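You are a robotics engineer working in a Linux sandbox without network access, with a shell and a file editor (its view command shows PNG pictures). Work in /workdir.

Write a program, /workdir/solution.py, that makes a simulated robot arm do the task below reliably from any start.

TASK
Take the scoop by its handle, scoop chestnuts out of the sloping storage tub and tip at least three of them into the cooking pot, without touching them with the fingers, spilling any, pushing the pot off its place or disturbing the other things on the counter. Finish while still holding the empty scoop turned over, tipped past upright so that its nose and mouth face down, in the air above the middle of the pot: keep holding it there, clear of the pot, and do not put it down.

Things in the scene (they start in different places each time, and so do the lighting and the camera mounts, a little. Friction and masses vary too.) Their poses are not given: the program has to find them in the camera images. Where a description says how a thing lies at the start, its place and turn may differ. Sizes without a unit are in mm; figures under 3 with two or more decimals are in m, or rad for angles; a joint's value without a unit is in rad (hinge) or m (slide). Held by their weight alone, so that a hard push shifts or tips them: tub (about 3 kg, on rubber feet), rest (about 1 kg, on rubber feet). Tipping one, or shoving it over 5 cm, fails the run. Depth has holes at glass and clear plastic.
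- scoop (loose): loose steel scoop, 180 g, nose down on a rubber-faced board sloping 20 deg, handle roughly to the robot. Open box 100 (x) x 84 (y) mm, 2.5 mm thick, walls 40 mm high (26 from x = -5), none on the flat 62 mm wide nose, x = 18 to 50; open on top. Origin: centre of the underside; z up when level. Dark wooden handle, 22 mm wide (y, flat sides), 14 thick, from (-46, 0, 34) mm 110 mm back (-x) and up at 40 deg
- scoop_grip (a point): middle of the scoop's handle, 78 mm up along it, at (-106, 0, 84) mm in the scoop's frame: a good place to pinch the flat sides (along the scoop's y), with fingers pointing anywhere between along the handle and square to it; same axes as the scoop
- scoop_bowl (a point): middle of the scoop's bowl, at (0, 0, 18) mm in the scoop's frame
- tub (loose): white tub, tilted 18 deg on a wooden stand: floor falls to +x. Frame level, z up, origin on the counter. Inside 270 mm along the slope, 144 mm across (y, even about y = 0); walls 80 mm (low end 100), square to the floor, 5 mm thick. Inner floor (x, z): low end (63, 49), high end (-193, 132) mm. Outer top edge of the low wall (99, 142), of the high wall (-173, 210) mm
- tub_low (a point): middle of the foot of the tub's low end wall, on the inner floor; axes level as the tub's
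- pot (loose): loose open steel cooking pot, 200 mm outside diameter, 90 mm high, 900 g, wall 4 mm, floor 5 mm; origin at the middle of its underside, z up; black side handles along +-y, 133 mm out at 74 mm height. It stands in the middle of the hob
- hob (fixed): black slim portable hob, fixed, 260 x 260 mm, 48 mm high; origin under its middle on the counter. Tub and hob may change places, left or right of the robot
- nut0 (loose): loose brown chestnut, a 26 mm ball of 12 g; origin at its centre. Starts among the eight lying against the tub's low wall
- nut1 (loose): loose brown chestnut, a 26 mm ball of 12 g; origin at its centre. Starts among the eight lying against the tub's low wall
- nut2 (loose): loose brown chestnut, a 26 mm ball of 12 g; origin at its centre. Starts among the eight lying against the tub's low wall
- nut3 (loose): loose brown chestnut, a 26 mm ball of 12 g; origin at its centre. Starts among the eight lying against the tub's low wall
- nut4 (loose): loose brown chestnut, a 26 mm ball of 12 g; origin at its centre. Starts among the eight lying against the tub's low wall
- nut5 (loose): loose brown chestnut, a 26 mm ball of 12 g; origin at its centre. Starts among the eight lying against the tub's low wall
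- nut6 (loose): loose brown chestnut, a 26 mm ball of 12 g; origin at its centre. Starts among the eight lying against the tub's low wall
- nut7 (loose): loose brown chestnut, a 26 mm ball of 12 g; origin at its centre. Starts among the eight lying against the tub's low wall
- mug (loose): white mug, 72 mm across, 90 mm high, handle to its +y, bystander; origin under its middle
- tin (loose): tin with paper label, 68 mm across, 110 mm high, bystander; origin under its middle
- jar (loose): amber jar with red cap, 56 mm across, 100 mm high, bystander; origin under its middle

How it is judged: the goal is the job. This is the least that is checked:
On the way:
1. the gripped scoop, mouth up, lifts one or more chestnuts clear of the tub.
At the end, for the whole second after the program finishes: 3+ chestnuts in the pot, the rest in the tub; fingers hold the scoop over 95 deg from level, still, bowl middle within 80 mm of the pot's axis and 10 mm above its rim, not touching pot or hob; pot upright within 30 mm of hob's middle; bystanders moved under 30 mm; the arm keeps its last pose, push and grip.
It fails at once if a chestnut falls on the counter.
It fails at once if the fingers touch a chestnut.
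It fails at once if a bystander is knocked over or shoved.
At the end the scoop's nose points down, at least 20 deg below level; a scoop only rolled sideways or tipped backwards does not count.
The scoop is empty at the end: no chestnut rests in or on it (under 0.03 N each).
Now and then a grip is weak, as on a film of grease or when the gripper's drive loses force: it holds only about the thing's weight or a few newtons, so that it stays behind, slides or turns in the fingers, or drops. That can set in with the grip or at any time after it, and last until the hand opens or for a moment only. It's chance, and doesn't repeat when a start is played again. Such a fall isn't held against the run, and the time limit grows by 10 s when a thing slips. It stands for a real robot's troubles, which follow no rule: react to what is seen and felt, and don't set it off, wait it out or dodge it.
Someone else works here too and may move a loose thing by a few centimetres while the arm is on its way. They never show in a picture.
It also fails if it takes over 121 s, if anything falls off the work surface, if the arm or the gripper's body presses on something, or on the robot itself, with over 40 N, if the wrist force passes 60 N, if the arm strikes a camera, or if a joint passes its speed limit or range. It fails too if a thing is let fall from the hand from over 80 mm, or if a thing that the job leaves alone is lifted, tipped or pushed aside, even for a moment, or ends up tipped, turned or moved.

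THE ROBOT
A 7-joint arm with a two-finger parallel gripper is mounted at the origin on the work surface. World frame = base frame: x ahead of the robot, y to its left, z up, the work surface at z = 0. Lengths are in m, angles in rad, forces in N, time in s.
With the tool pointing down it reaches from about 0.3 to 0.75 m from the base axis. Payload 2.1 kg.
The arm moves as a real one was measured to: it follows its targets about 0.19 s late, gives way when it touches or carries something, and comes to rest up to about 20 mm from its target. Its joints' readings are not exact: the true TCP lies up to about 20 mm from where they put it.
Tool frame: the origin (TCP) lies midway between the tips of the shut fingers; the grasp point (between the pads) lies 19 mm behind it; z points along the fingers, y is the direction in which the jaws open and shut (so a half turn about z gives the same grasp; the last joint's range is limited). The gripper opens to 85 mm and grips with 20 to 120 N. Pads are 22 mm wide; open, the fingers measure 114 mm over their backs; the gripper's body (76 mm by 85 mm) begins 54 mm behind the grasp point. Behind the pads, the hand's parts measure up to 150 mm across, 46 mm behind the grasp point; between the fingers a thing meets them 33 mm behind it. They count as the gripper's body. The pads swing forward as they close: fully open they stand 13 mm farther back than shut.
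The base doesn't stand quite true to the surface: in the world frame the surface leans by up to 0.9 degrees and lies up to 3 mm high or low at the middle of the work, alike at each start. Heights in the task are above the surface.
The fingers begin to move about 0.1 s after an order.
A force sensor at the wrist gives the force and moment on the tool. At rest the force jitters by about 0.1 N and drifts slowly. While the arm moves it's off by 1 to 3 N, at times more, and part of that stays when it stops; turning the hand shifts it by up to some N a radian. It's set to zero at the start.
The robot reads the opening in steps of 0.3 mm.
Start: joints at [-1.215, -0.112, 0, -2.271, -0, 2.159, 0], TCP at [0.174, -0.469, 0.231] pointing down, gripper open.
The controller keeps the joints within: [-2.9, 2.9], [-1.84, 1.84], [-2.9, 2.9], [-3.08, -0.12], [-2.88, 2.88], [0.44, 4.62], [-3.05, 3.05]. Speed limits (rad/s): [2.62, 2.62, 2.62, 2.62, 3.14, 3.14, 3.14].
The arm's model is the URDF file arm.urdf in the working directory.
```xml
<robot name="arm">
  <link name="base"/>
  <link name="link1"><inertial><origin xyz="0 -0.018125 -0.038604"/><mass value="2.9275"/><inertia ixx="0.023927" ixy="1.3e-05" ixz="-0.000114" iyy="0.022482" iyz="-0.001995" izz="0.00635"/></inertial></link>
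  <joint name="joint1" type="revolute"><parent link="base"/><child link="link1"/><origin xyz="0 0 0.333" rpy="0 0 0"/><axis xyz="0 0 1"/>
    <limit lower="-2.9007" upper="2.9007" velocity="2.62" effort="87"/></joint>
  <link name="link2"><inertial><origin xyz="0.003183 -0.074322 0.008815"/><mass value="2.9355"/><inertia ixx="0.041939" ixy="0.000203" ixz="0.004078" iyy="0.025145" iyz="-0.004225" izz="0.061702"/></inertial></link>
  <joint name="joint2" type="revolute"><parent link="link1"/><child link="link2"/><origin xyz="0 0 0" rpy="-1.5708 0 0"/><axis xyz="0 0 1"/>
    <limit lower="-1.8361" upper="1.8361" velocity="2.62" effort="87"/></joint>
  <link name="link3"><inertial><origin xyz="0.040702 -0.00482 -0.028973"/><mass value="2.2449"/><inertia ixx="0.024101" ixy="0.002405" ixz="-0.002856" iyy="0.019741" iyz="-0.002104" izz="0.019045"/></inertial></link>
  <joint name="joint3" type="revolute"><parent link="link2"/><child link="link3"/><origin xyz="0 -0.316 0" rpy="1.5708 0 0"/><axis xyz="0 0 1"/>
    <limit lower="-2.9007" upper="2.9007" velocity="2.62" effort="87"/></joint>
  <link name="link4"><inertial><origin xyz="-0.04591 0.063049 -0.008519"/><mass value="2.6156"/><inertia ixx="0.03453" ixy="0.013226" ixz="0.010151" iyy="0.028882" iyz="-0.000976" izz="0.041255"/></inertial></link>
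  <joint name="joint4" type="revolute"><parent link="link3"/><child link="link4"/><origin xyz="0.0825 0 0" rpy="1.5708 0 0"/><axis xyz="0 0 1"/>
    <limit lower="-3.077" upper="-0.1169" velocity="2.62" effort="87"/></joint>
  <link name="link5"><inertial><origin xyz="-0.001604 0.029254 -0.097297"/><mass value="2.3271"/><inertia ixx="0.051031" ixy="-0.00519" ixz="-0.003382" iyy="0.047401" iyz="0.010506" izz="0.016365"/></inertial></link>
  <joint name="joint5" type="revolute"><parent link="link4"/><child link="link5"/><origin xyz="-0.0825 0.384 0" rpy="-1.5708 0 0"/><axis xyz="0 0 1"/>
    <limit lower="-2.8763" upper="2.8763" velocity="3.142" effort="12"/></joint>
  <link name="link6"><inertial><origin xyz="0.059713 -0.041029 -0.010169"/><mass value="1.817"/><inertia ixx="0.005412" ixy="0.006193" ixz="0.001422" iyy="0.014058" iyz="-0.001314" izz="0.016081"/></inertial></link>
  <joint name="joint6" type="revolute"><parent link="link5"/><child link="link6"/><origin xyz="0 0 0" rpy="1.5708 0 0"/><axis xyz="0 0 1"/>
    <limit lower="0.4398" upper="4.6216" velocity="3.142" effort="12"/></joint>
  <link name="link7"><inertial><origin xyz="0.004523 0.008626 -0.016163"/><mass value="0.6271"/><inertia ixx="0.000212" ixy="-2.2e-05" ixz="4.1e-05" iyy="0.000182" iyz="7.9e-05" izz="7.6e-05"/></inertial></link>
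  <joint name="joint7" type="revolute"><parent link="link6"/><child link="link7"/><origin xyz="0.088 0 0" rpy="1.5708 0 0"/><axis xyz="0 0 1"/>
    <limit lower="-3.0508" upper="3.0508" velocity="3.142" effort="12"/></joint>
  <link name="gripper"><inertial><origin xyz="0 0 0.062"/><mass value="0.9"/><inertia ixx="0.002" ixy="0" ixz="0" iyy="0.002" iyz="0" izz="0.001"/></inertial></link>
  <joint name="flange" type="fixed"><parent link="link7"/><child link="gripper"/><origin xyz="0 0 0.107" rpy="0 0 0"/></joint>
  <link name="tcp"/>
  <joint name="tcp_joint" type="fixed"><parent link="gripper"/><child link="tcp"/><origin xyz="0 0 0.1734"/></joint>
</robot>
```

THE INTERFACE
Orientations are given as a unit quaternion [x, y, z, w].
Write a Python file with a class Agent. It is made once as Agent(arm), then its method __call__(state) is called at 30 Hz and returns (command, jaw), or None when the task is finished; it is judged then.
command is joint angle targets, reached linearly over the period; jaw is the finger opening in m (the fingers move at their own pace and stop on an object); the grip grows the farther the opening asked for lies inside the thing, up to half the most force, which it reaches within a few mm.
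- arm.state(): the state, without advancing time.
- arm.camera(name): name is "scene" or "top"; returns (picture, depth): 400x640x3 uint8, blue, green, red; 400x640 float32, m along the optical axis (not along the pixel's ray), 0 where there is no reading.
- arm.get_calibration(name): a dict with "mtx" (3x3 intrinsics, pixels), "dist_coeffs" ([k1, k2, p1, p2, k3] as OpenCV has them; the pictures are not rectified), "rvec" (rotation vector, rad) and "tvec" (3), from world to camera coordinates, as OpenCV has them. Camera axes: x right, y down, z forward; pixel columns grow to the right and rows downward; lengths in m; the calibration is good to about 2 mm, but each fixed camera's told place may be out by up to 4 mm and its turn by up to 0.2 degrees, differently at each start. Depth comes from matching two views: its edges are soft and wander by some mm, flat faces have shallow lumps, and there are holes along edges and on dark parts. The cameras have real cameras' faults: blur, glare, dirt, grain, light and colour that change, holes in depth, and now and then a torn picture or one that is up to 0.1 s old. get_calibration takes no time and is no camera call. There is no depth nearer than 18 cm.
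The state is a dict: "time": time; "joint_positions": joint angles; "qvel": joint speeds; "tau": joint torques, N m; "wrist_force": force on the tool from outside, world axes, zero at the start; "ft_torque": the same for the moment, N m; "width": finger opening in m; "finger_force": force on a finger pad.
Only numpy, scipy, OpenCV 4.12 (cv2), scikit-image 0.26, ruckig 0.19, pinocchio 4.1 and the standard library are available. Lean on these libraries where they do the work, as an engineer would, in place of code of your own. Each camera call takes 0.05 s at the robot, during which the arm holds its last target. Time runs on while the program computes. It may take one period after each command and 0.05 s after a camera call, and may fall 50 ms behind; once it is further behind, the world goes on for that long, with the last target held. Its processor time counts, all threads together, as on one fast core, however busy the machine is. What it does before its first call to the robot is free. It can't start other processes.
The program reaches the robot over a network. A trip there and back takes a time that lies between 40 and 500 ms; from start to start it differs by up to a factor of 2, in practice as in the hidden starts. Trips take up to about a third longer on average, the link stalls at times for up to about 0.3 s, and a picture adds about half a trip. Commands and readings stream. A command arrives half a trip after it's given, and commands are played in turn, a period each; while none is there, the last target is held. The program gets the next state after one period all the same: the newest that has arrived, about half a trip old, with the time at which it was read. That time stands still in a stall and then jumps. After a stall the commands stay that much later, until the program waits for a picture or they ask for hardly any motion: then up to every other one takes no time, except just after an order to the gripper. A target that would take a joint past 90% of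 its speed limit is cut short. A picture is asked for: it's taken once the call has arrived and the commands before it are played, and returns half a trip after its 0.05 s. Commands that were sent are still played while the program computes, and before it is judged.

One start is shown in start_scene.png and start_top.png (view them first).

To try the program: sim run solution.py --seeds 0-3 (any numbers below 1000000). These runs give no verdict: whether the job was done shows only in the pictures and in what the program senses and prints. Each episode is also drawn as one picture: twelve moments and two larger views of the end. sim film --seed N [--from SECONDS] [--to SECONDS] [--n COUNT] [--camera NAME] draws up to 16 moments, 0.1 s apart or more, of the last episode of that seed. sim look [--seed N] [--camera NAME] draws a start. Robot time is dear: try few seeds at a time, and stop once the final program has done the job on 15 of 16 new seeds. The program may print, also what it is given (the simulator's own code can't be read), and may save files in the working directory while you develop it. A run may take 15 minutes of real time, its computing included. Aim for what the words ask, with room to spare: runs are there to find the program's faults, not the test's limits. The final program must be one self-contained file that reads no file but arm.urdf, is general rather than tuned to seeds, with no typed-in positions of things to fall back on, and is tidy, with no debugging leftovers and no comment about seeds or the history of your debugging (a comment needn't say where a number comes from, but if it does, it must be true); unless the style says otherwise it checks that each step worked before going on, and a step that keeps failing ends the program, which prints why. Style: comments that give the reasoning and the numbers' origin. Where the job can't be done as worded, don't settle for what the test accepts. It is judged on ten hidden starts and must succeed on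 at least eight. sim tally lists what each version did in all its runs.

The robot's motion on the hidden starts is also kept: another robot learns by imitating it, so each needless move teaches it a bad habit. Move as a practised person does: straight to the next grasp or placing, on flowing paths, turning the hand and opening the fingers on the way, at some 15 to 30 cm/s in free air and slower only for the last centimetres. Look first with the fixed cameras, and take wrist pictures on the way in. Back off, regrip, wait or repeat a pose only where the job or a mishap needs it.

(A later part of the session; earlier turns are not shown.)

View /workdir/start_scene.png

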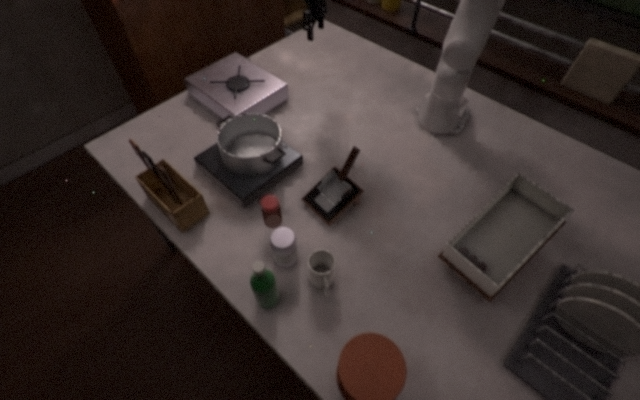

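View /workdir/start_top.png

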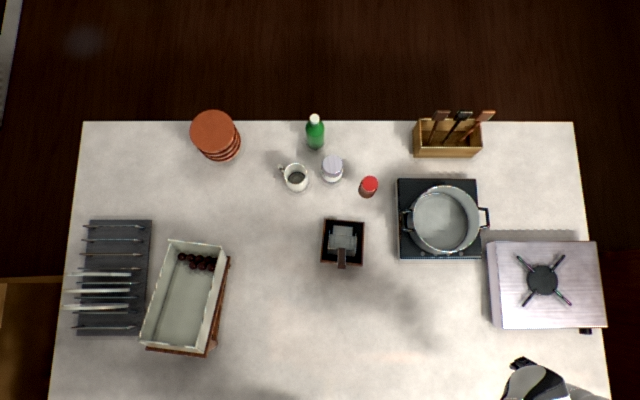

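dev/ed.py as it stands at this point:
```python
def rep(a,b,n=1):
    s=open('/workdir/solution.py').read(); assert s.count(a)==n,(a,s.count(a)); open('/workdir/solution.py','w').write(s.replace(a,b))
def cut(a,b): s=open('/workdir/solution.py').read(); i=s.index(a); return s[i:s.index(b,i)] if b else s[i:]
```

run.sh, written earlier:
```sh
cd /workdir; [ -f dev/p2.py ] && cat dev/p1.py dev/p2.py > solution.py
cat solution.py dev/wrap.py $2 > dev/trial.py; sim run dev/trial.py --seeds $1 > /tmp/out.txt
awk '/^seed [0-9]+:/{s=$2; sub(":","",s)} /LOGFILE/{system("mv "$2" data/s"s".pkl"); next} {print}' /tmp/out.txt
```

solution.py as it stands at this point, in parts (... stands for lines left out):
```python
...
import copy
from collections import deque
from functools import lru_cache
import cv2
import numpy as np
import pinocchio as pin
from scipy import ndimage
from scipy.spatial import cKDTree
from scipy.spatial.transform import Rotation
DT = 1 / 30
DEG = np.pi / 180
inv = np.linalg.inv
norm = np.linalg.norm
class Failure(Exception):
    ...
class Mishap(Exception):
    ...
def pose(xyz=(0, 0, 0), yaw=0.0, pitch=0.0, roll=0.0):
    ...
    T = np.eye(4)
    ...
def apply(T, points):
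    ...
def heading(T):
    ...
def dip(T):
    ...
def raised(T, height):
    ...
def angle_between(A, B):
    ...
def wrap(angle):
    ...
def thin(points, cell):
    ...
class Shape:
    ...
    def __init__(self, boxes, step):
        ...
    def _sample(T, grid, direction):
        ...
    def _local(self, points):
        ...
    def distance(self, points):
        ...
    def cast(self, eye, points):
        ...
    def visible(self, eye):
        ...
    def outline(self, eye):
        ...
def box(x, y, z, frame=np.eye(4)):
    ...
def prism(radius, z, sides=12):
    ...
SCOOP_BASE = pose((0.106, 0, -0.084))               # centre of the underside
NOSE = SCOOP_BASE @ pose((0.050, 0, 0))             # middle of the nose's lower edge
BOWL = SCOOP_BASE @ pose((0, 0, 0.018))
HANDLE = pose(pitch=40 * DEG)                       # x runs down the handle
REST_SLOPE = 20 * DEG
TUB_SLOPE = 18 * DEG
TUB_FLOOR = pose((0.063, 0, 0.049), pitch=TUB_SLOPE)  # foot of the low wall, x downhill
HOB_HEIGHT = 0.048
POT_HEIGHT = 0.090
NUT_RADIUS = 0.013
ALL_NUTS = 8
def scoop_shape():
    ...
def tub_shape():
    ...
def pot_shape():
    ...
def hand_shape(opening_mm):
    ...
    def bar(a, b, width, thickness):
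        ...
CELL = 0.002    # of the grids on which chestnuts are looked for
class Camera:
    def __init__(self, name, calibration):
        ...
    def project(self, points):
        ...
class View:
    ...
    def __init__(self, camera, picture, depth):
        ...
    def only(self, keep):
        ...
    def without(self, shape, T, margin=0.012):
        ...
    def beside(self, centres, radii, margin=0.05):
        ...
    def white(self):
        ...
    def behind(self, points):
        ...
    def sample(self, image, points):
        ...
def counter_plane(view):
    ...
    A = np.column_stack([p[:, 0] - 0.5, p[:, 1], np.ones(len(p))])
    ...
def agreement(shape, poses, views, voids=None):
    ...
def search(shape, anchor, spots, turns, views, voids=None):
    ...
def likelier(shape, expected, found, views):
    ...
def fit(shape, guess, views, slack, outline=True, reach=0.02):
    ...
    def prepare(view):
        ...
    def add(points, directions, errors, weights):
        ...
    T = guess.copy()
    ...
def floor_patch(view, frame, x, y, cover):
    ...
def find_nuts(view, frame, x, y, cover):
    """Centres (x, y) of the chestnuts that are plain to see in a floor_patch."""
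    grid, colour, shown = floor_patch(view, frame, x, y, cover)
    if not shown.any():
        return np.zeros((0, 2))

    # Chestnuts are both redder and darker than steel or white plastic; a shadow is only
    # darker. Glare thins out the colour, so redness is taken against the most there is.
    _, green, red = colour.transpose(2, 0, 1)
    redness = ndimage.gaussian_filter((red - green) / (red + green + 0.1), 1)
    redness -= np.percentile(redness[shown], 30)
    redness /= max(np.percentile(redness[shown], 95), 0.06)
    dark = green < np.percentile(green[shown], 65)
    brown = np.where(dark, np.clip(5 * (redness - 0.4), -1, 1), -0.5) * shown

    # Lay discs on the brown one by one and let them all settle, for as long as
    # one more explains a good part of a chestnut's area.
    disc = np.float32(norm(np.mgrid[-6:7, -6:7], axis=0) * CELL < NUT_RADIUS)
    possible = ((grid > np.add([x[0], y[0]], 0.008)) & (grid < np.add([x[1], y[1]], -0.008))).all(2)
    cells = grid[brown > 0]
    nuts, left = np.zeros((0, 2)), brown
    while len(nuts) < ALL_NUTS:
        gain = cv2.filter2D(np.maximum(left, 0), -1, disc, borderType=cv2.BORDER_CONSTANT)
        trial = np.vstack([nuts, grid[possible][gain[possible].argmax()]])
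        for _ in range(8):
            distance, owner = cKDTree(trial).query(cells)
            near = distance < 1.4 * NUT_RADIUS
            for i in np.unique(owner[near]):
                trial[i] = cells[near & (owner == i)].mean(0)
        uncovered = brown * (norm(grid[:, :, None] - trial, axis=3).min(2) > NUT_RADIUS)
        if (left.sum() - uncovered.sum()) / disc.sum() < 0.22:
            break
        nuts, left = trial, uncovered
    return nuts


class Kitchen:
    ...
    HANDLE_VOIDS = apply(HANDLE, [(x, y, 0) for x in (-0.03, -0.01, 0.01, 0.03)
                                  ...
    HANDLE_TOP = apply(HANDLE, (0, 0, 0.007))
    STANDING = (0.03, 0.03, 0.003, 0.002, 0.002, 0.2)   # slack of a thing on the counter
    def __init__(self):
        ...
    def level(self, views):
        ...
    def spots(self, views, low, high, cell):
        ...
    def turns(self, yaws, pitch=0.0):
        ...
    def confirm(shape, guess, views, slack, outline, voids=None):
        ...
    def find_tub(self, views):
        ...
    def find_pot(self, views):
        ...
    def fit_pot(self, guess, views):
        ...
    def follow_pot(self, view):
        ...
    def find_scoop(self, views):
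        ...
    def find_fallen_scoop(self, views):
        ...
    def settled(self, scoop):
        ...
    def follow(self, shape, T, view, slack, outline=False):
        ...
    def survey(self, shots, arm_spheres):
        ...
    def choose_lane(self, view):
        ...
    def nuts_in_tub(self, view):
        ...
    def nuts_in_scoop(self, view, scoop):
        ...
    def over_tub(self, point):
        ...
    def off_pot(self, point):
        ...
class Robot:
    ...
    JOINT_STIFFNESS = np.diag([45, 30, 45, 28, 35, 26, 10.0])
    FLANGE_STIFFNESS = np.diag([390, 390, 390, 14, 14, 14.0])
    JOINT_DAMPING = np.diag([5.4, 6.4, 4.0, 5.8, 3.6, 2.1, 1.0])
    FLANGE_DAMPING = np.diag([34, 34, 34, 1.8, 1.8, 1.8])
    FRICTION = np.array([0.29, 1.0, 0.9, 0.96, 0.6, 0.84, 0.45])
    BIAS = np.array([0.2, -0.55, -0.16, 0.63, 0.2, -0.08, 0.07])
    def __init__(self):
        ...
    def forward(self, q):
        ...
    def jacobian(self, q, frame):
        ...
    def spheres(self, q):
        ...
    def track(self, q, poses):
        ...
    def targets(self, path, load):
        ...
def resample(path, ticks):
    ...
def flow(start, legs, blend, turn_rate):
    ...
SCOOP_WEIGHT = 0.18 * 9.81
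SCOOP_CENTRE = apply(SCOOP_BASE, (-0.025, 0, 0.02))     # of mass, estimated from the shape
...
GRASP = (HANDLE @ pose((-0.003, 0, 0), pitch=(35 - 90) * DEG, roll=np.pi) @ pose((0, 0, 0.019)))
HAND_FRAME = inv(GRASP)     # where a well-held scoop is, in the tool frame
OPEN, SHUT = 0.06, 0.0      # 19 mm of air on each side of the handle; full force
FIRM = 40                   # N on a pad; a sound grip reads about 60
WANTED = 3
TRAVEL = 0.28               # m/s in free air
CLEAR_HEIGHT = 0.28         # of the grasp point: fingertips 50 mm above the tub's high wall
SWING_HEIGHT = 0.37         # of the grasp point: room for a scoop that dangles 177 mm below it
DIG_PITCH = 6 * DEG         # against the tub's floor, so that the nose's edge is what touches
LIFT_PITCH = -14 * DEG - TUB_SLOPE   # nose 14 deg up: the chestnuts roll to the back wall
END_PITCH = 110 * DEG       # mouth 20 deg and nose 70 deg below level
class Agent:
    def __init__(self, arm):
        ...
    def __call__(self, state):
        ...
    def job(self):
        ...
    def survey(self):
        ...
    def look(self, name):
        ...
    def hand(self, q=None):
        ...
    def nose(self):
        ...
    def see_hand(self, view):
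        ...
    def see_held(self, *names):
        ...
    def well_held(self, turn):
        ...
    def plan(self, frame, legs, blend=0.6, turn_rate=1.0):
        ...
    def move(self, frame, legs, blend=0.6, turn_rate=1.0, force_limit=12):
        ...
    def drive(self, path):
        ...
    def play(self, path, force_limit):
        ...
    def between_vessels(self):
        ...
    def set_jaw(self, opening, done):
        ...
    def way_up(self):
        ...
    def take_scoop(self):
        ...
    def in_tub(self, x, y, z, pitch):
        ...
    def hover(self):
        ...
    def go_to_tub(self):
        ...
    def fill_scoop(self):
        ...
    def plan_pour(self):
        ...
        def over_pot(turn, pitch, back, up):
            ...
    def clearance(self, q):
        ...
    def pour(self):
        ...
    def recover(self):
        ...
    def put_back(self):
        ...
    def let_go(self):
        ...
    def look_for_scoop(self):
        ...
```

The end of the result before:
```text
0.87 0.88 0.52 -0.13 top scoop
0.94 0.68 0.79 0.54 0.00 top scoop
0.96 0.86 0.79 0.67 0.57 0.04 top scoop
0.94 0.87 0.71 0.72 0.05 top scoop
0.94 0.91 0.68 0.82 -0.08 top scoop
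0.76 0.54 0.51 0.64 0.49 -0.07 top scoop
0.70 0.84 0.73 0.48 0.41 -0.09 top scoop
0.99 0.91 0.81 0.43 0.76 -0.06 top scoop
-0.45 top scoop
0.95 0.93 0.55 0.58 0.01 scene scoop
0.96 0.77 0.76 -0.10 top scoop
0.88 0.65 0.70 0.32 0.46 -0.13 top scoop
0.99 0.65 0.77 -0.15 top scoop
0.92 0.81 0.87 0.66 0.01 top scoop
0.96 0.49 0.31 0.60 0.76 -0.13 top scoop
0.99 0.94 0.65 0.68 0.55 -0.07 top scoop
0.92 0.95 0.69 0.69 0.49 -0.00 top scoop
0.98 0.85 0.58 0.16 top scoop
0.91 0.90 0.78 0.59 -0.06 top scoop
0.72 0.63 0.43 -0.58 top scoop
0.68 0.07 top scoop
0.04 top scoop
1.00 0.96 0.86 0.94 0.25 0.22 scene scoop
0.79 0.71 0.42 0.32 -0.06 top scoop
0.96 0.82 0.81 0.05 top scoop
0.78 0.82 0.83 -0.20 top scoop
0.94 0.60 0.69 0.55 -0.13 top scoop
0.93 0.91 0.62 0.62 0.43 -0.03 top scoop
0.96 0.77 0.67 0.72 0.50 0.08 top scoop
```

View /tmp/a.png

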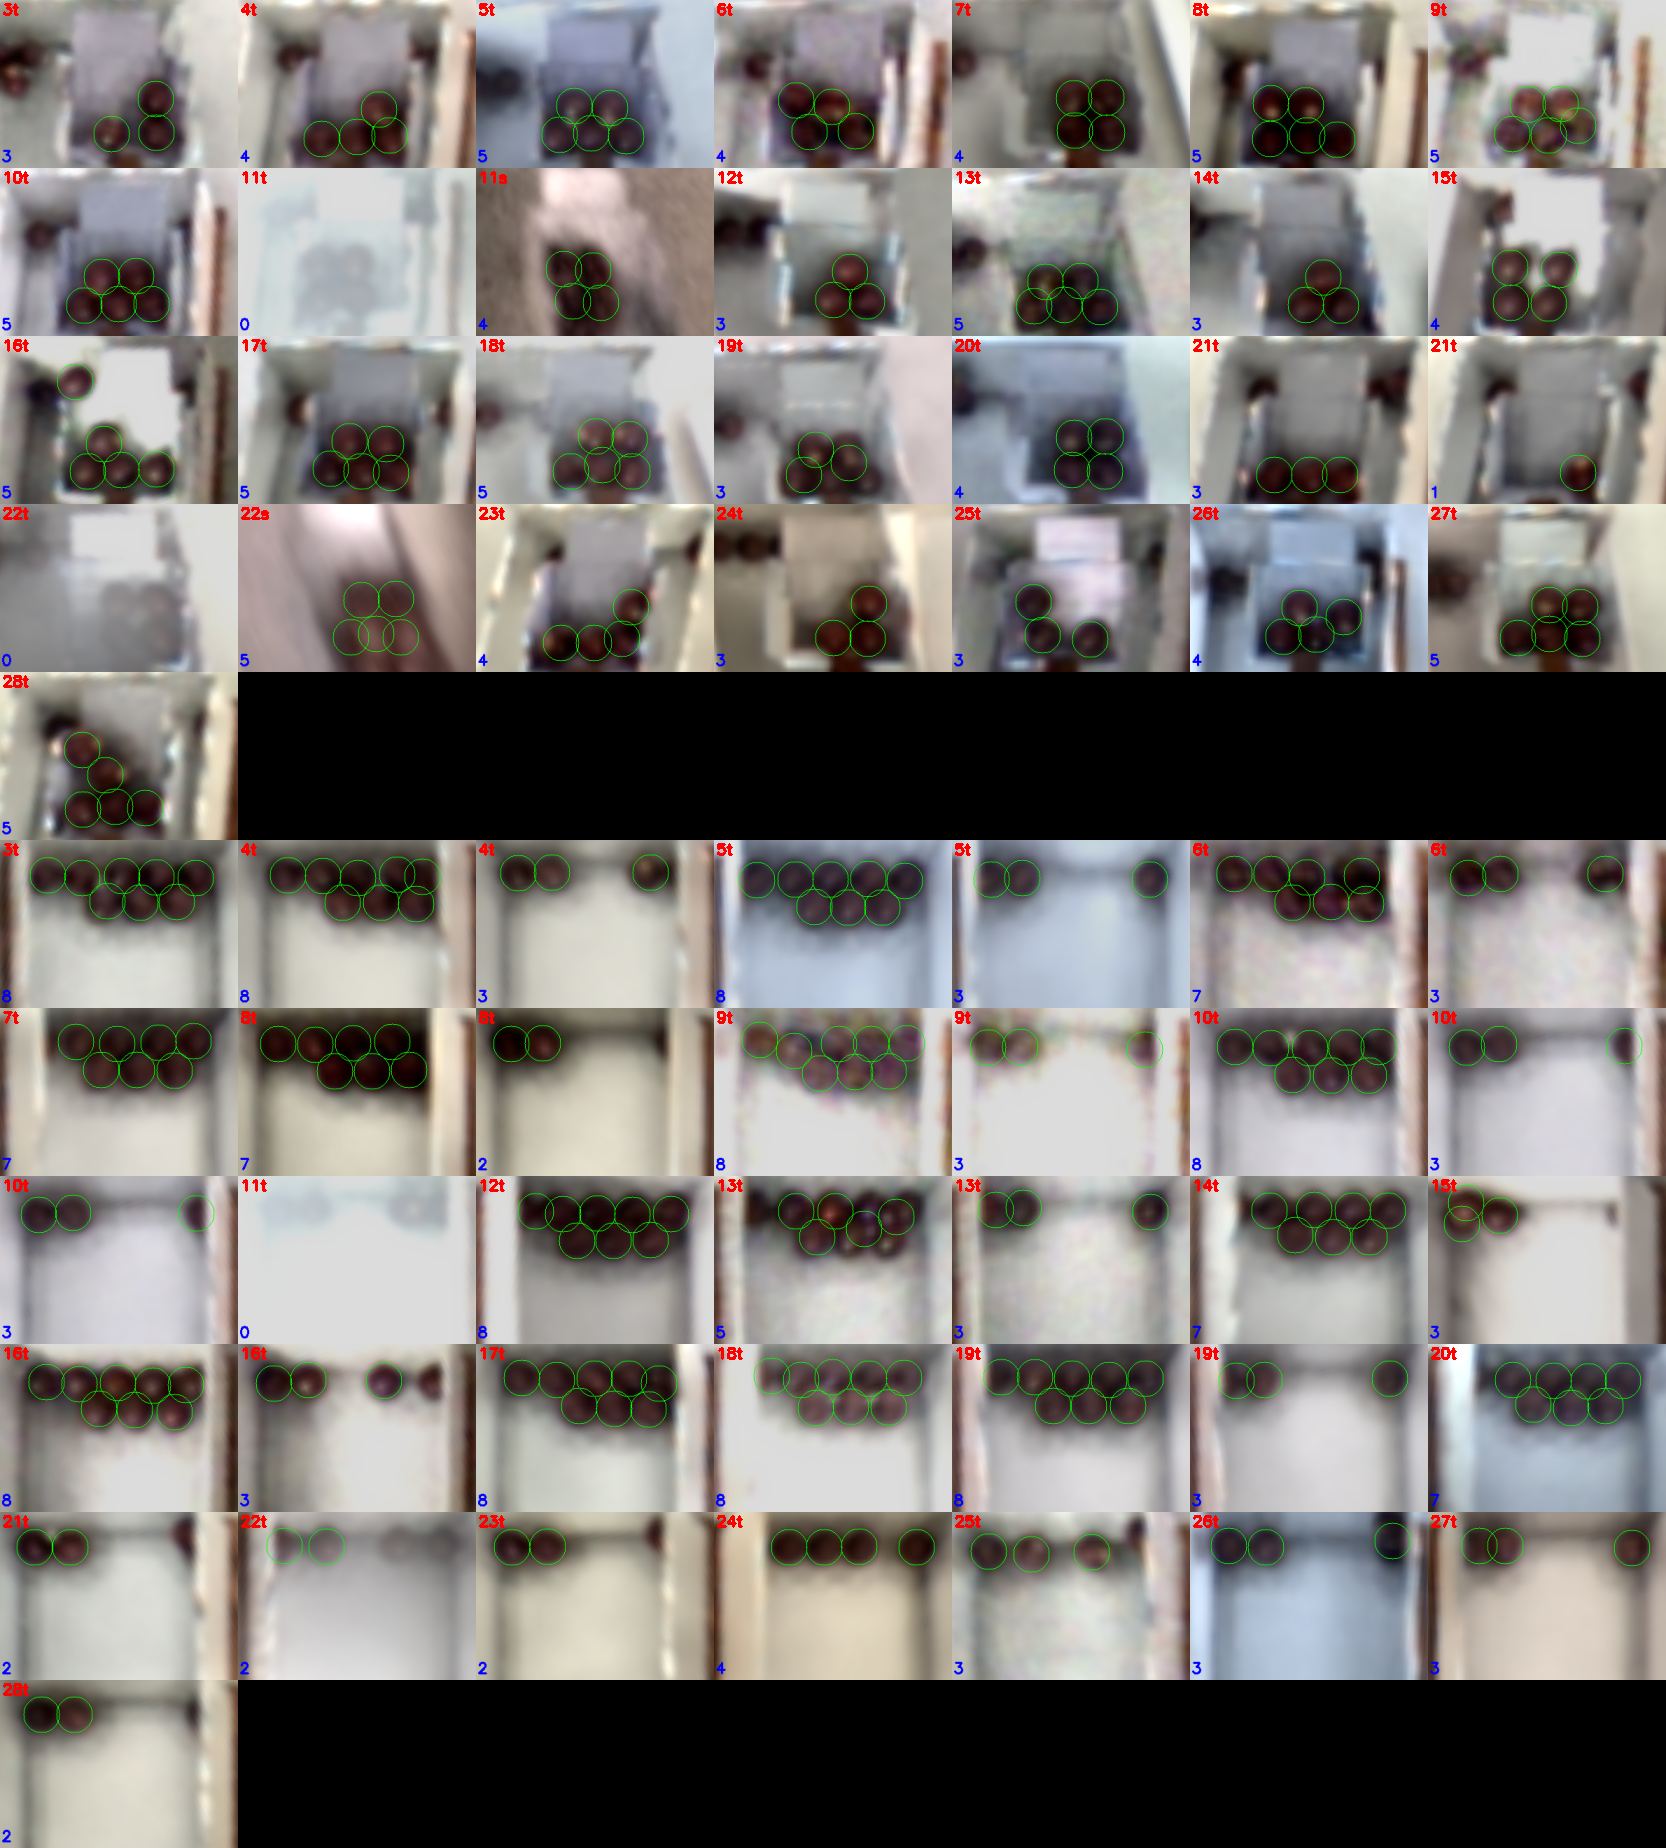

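```bash
cd /workdir/dev; export OMP_NUM_THREADS=1 OPENBLAS_NUM_THREADS=1; python - <<'E'
from ed import *
rep("/ disc.sum() < 0.22:","/ disc.sum() * squareness < 0.27:")
rep('''    # one more explains a good part of a chestnut's area.
''','''    # one more explains a good part of a chestnut's area, which a slanting view stretches.
    eye = apply(inv(frame), view.camera.eye)
    squareness = eye[2] / norm(eye)
''')
E
cat > inj.tpl <<'E'
_B=Agent
class Agent(_B):
    t0=None; over=False
    def survey(s):
        super().survey()
        if MODE=='moved':
            k=s.kitchen; k.scoop=pose((.025,-.03,0))@k.scoop; k.tub=pose((-.025,.03,0))@k.tub; k.pot=pose((.02,.02,0))@k.pot
    def __call__(s,st):
        k=s.kitchen
        if s.held is not None and s.t0 is None:
            n=apply(inv(k.tub@TUB_FLOOR),s.nose()[:3,3]); tub=k.over_tub(s.nose()[:3,3])
            if (MODE=='tubweak' and tub and n[2]<.07) or (MODE=='tubdrop' and tub and n[2]<-.004) or (MODE=='potweak' and dip(s.nose())>85*DEG) or (MODE=='carry' and s.between_vessels()): s.t0=st['time']
        if s.t0 is not None and not s.over:
            if s.jaw>0 or (MODE=='carry' and st['time']>s.t0+.1): s.over=True
            elif MODE!='tubdrop': st=dict(st,finger_force=5.)
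        c=super().__call__(st)
        if c and MODE=='tubdrop' and s.t0 is not None and not s.over:
            s.state['width']; c=(c[0],.05)
        return c
    def look(s,n):
        v=super().look(n)
        if s.t0 is not None and not s.over and s.jaw==0:
            s.state=dict(s.state,finger_force=5.)
            if MODE=='tubdrop': s.state['width']=0.
        return v
E
cd ..; i=30; for m in moved tubweak tubdrop potweak carry; do (echo "MODE='$m'"; cat dev/inj.tpl) > /tmp/inj.py; echo == $m; bash dev/run.sh $i /tmp/inj.py | sed 's/peaks (.*limit)//'; i=$((i+1)); done
```

```text
== moved
seed 30: ran (33.27 s, 1.34 s of it while the program computed)
  : {'wrist_N': 7.27, 'joint_speed': 0.53}
  printed:
    hand [-0.8  8.1 -2.4]
    MOVED 8 (array([-24.629,  26.981,   0.182]), np.float64(1.8788440919199947))
    10.7 scene hand [-2.   4.8 -2. ] held [-3.9 -0.7  0.9] [-0.4  2.  -0.5] sc 0.76 dip 25 offpot 560 ff 58
    MOVED 5 (array([ 24.901, -29.396,   0.105]), np.float64(0.24411947814944535))
    16.4 top hand [ 0.3 -3.5 -3.2] held [ 7.  -1.9 13.7] [-0.3  6.7 -1.2] sc 0.54 dip -10 offpot 511 ff 60
    At 16.4 s: the scoop has shifted in the fingers.
    16.9 scene hand [ 1.6 -2.1 -3.3] held [-0.5 -5.7  2.3] [-1.2  1.7 -1.3] sc 0.53 dip -15 offpot 529 ff 60
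    19.1 scene hand [-2.2  4.4 -1.6] held [-1.6  2.4  2.3] [0.5 4.2 0.2] sc 0.80 dip 26 offpot 574 ff 61
    24.8 top hand [ 1.1 -3.8 -3.1] held [ 0.9 -2.6  4.3] [-0.3  3.8 -0.9] sc 0.64 dip -15 offpot 526 ff 63
    load 3 lane -0.012 pour clear 0.167 191 [-0.99  0.26 -0.19 -2.21  1.41  1.36  0.64]
    31.8 top hand [8.5 3.  0.9] held [-3.3  2.3  2.6] [ 0.3  3.  -0.8] sc 0.71 dip 108 offpot 10 ff 63
    Done: at least 3 chestnuts tipped into the pot.
seed 30 drawn, picture: /workdir/pics/film_45_30.png
1 run
== tubweak
seed 31: ran (38.83 s, 1.27 s of it while the program computed)
  : {'wrist_N': 8.27, 'joint_speed': 0.32}
  printed:
    hand [-0.9  3.  -4.4]
    10.1 scene hand [-0.9  3.  -4.4] UNSEEN held [8.9 8.3 3.8] [ 0.2 -1.7  0.4] sc 0.63 dip 22 offpot 660 ff 58
    At 11.1 s: the grip went weak.
    11.5 scene hand [2.1 4.4 0.2] held [ 8.1  7.1 -2.2] [ 0.5 -2.4  0.2] sc 0.63 dip 22 offpot 675 ff 5
    15.1 scene hand [-1.1  5.2 -4.1] held [3.  3.7 1.5] [ 0.5  0.2 -0.3] sc 0.50 dip 23 offpot 429 ff 5
    hand [-1.6  4.1 -4.7]
    23.9 scene hand [-1.6  4.1 -4.7] UNSEEN held [7.6 6.1 6.5] [ 0.2 -0.9  0.3] sc 0.60 dip 22 offpot 662 ff 58
    29.7 top hand [-0.7  6.2 -3.1] held [ 8.3  1.4 -0.8] [ 0.5 -3.2  0.6] sc 0.57 dip -17 offpot 687 ff 61
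    load 3 lane -0.012 pour clear 0.123 210 [ 1.15  0.37  0.11 -2.11 -1.49  1.28 -0.65]
    37.3 top hand [-7.  -5.8 -5.3] held [5.4 4.  4.2] [ 1.2 -0.4  0.5] sc 0.67 dip 112 offpot 17 ff 61
    Done: at least 3 chestnuts tipped into the pot.
seed 31 drawn, picture: /workdir/pics/film_46_31.png
1 run
== tubdrop
seed 32: ran (33.64 s, 1.44 s of it while the program computed)
  : {'wrist_N': 9.4, 'joint_speed': 0.45}
  printed:
    hand [-5.7  7.2 -1. ]
    8.8 scene hand [-2.8 10.3  4.1] held [ 6.1  4.5 -2.8] [ 0.3 -1.3  0.5] sc 0.60 dip 22 offpot 593 ff 59
    At 11.0 s: the grip went weak.
    At 11.3 s: the scoop has left the fingers.
    hand [-4.7  6.3 -0.2]
    18.4 scene hand [-3.1 10.9  5.2] held [2.9 3.  8.2] [ 0.5  5.6 -0.1] sc 0.48 dip 29 offpot 595 ff 57
    24.2 top hand [-4.8 10.9 -2.5] held [ 2.9 -0.9 14. ] [ 0.9  8.9 -0.4] sc 0.63 dip -11 offpot 621 ff 62
    24.6 scene hand [-5.5  5.3 -1.8] held [0.3 3.8 8.8] [ 1.4  6.6 -0.5] sc 0.49 dip -14 offpot 623 ff 62
    load 3 lane -0.008 pour clear 0.133 204 [ 1.06  0.38  0.01 -1.99 -1.47  1.5  -0.78]
    32.1 top hand [-10.1  -0.1  -6. ] held [ 0.6  3.5 13.9] [1.5 8.  0.1] sc 0.64 dip 111 offpot 9 ff 63
    Done: at least 3 chestnuts tipped into the pot.
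seed 32 drawn, picture: /workdir/pics/film_47_32.png
1 run
== potweak
seed 33: ran (40.07 s, 1.06 s of it while the program computed)
  : {'wrist_N': 9.08, 'joint_speed': 0.32}
  printed:
    hand [-5.3  7.  -1.3]
    9.6 scene hand [-5.3  7.  -1.3] UNSEEN held [-0.4  7.5  1.8] [ 0.1 -1.6  0.4] sc 0.54 dip 22 offpot 526 ff 58
    15.4 top hand [-3.8 10.7 -1.8] held [1.1 1.3 0.3] [ 0.1 -0.6 -0.7] sc 0.49 dip -14 offpot 566 ff 58
    load 4 lane -0.012 pour clear 0.163 199 [ 0.9   0.21  0.33 -2.36 -1.35  1.23 -0.57]
    At 21.5 s: the grip went weak.
    22.0 scene hand [-9.2  1.3 -4.4] held [-0.7  4.5  4.8] [ 1.3 -1.5 -0.6] sc 0.62 dip 89 offpot 14 ff 5
    26.9 scene hand [-4.6  7.7 -3.8] held [-0.9  5.5  3.1] [ 1.5 -0.7  0.3] sc 0.49 dip 21 offpot 357 ff 5
    hand [-4.6  6.9 -2.2]
    load 0 lane -0.012 pour clear 0.166 158 [ 0.97  0.2   0.27 -2.35 -1.34  1.25 -0.56]
    38.5 top hand [-7.5 -0.3 -4.2] held [-2.1  3.5  1. ] [-0.1 -1.5  0.1] sc 0.80 dip 108 offpot 12 ff 58
    Done: at least 4 chestnuts tipped into the pot.
seed 33 drawn, picture: /workdir/pics/film_48_33.png
1 run
== carry
seed 34: ran (43.03 s, 1.45 s of it while the program computed)
  : {'wrist_N': 13.82, 'joint_speed': 0.62}
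  printed:
    hand [-6.2  4.7  0.2]
    9.5 scene hand [-7.3  3.7 -0.9] held [-1.1  1.5  2.1] [-1.1  1.1 -0.1] sc 0.70 dip 25 offpot 558 ff 58
    15.2 top hand [-5.  -3.  -2.6] held [ 4. -1. -4.] [-1.  -0.5 -0.9] sc 0.57 dip -16 offpot 537 ff 62
    load 2 lane -0.012 pour clear 0.170 146 [-0.58  0.65  0.05 -0.99  0.46  1.43  1.16]
    At 18.5 s: the grip went weak.
    18.9 scene hand [-5.1  1.2 -2.2] held [-2.8 -4.3  4.4] [-1.3  2.5 -0.5] sc 0.38 dip -16 offpot 120 ff 62
    load 2 lane -0.012 pour clear 0.247 75 [-0.57  0.63  0.05 -1.02  0.42  1.49  1.17]
    22.4 scene hand [-1.3  4.7 -2.9] held [-5.6  1.   1.5] [-2.7  2.8  0.2] sc 0.52 dip 45 offpot 44 ff 62
    26.1 scene hand [-6.5  3.8 -0.7] held [-0.1  2.8  3.4] [-2.3  3.3  0.8] sc 0.72 dip 24 offpot 562 ff 62
    34.5 top hand [-4.5 -3.8 -1.8] held [ 3.9 -0.2  2.1] [-2.2  2.3 -0.2] sc 0.70 dip -15 offpot 535 ff 62
    load 1 lane -0.012 pour clear 0.148 192 [-1.12  0.55  0.15 -1.79  1.51  1.55  0.82]
    41.5 top hand [1.2 2.2 0.6] held [-7.9  1.5  0.6] [-2.2  0.2  0.2] sc 0.78 dip 107 offpot 5 ff 62
    Done: at least 3 chestnuts tipped into the pot.
seed 34 drawn, picture: /workdir/pics/film_49_34.png
1 run
```

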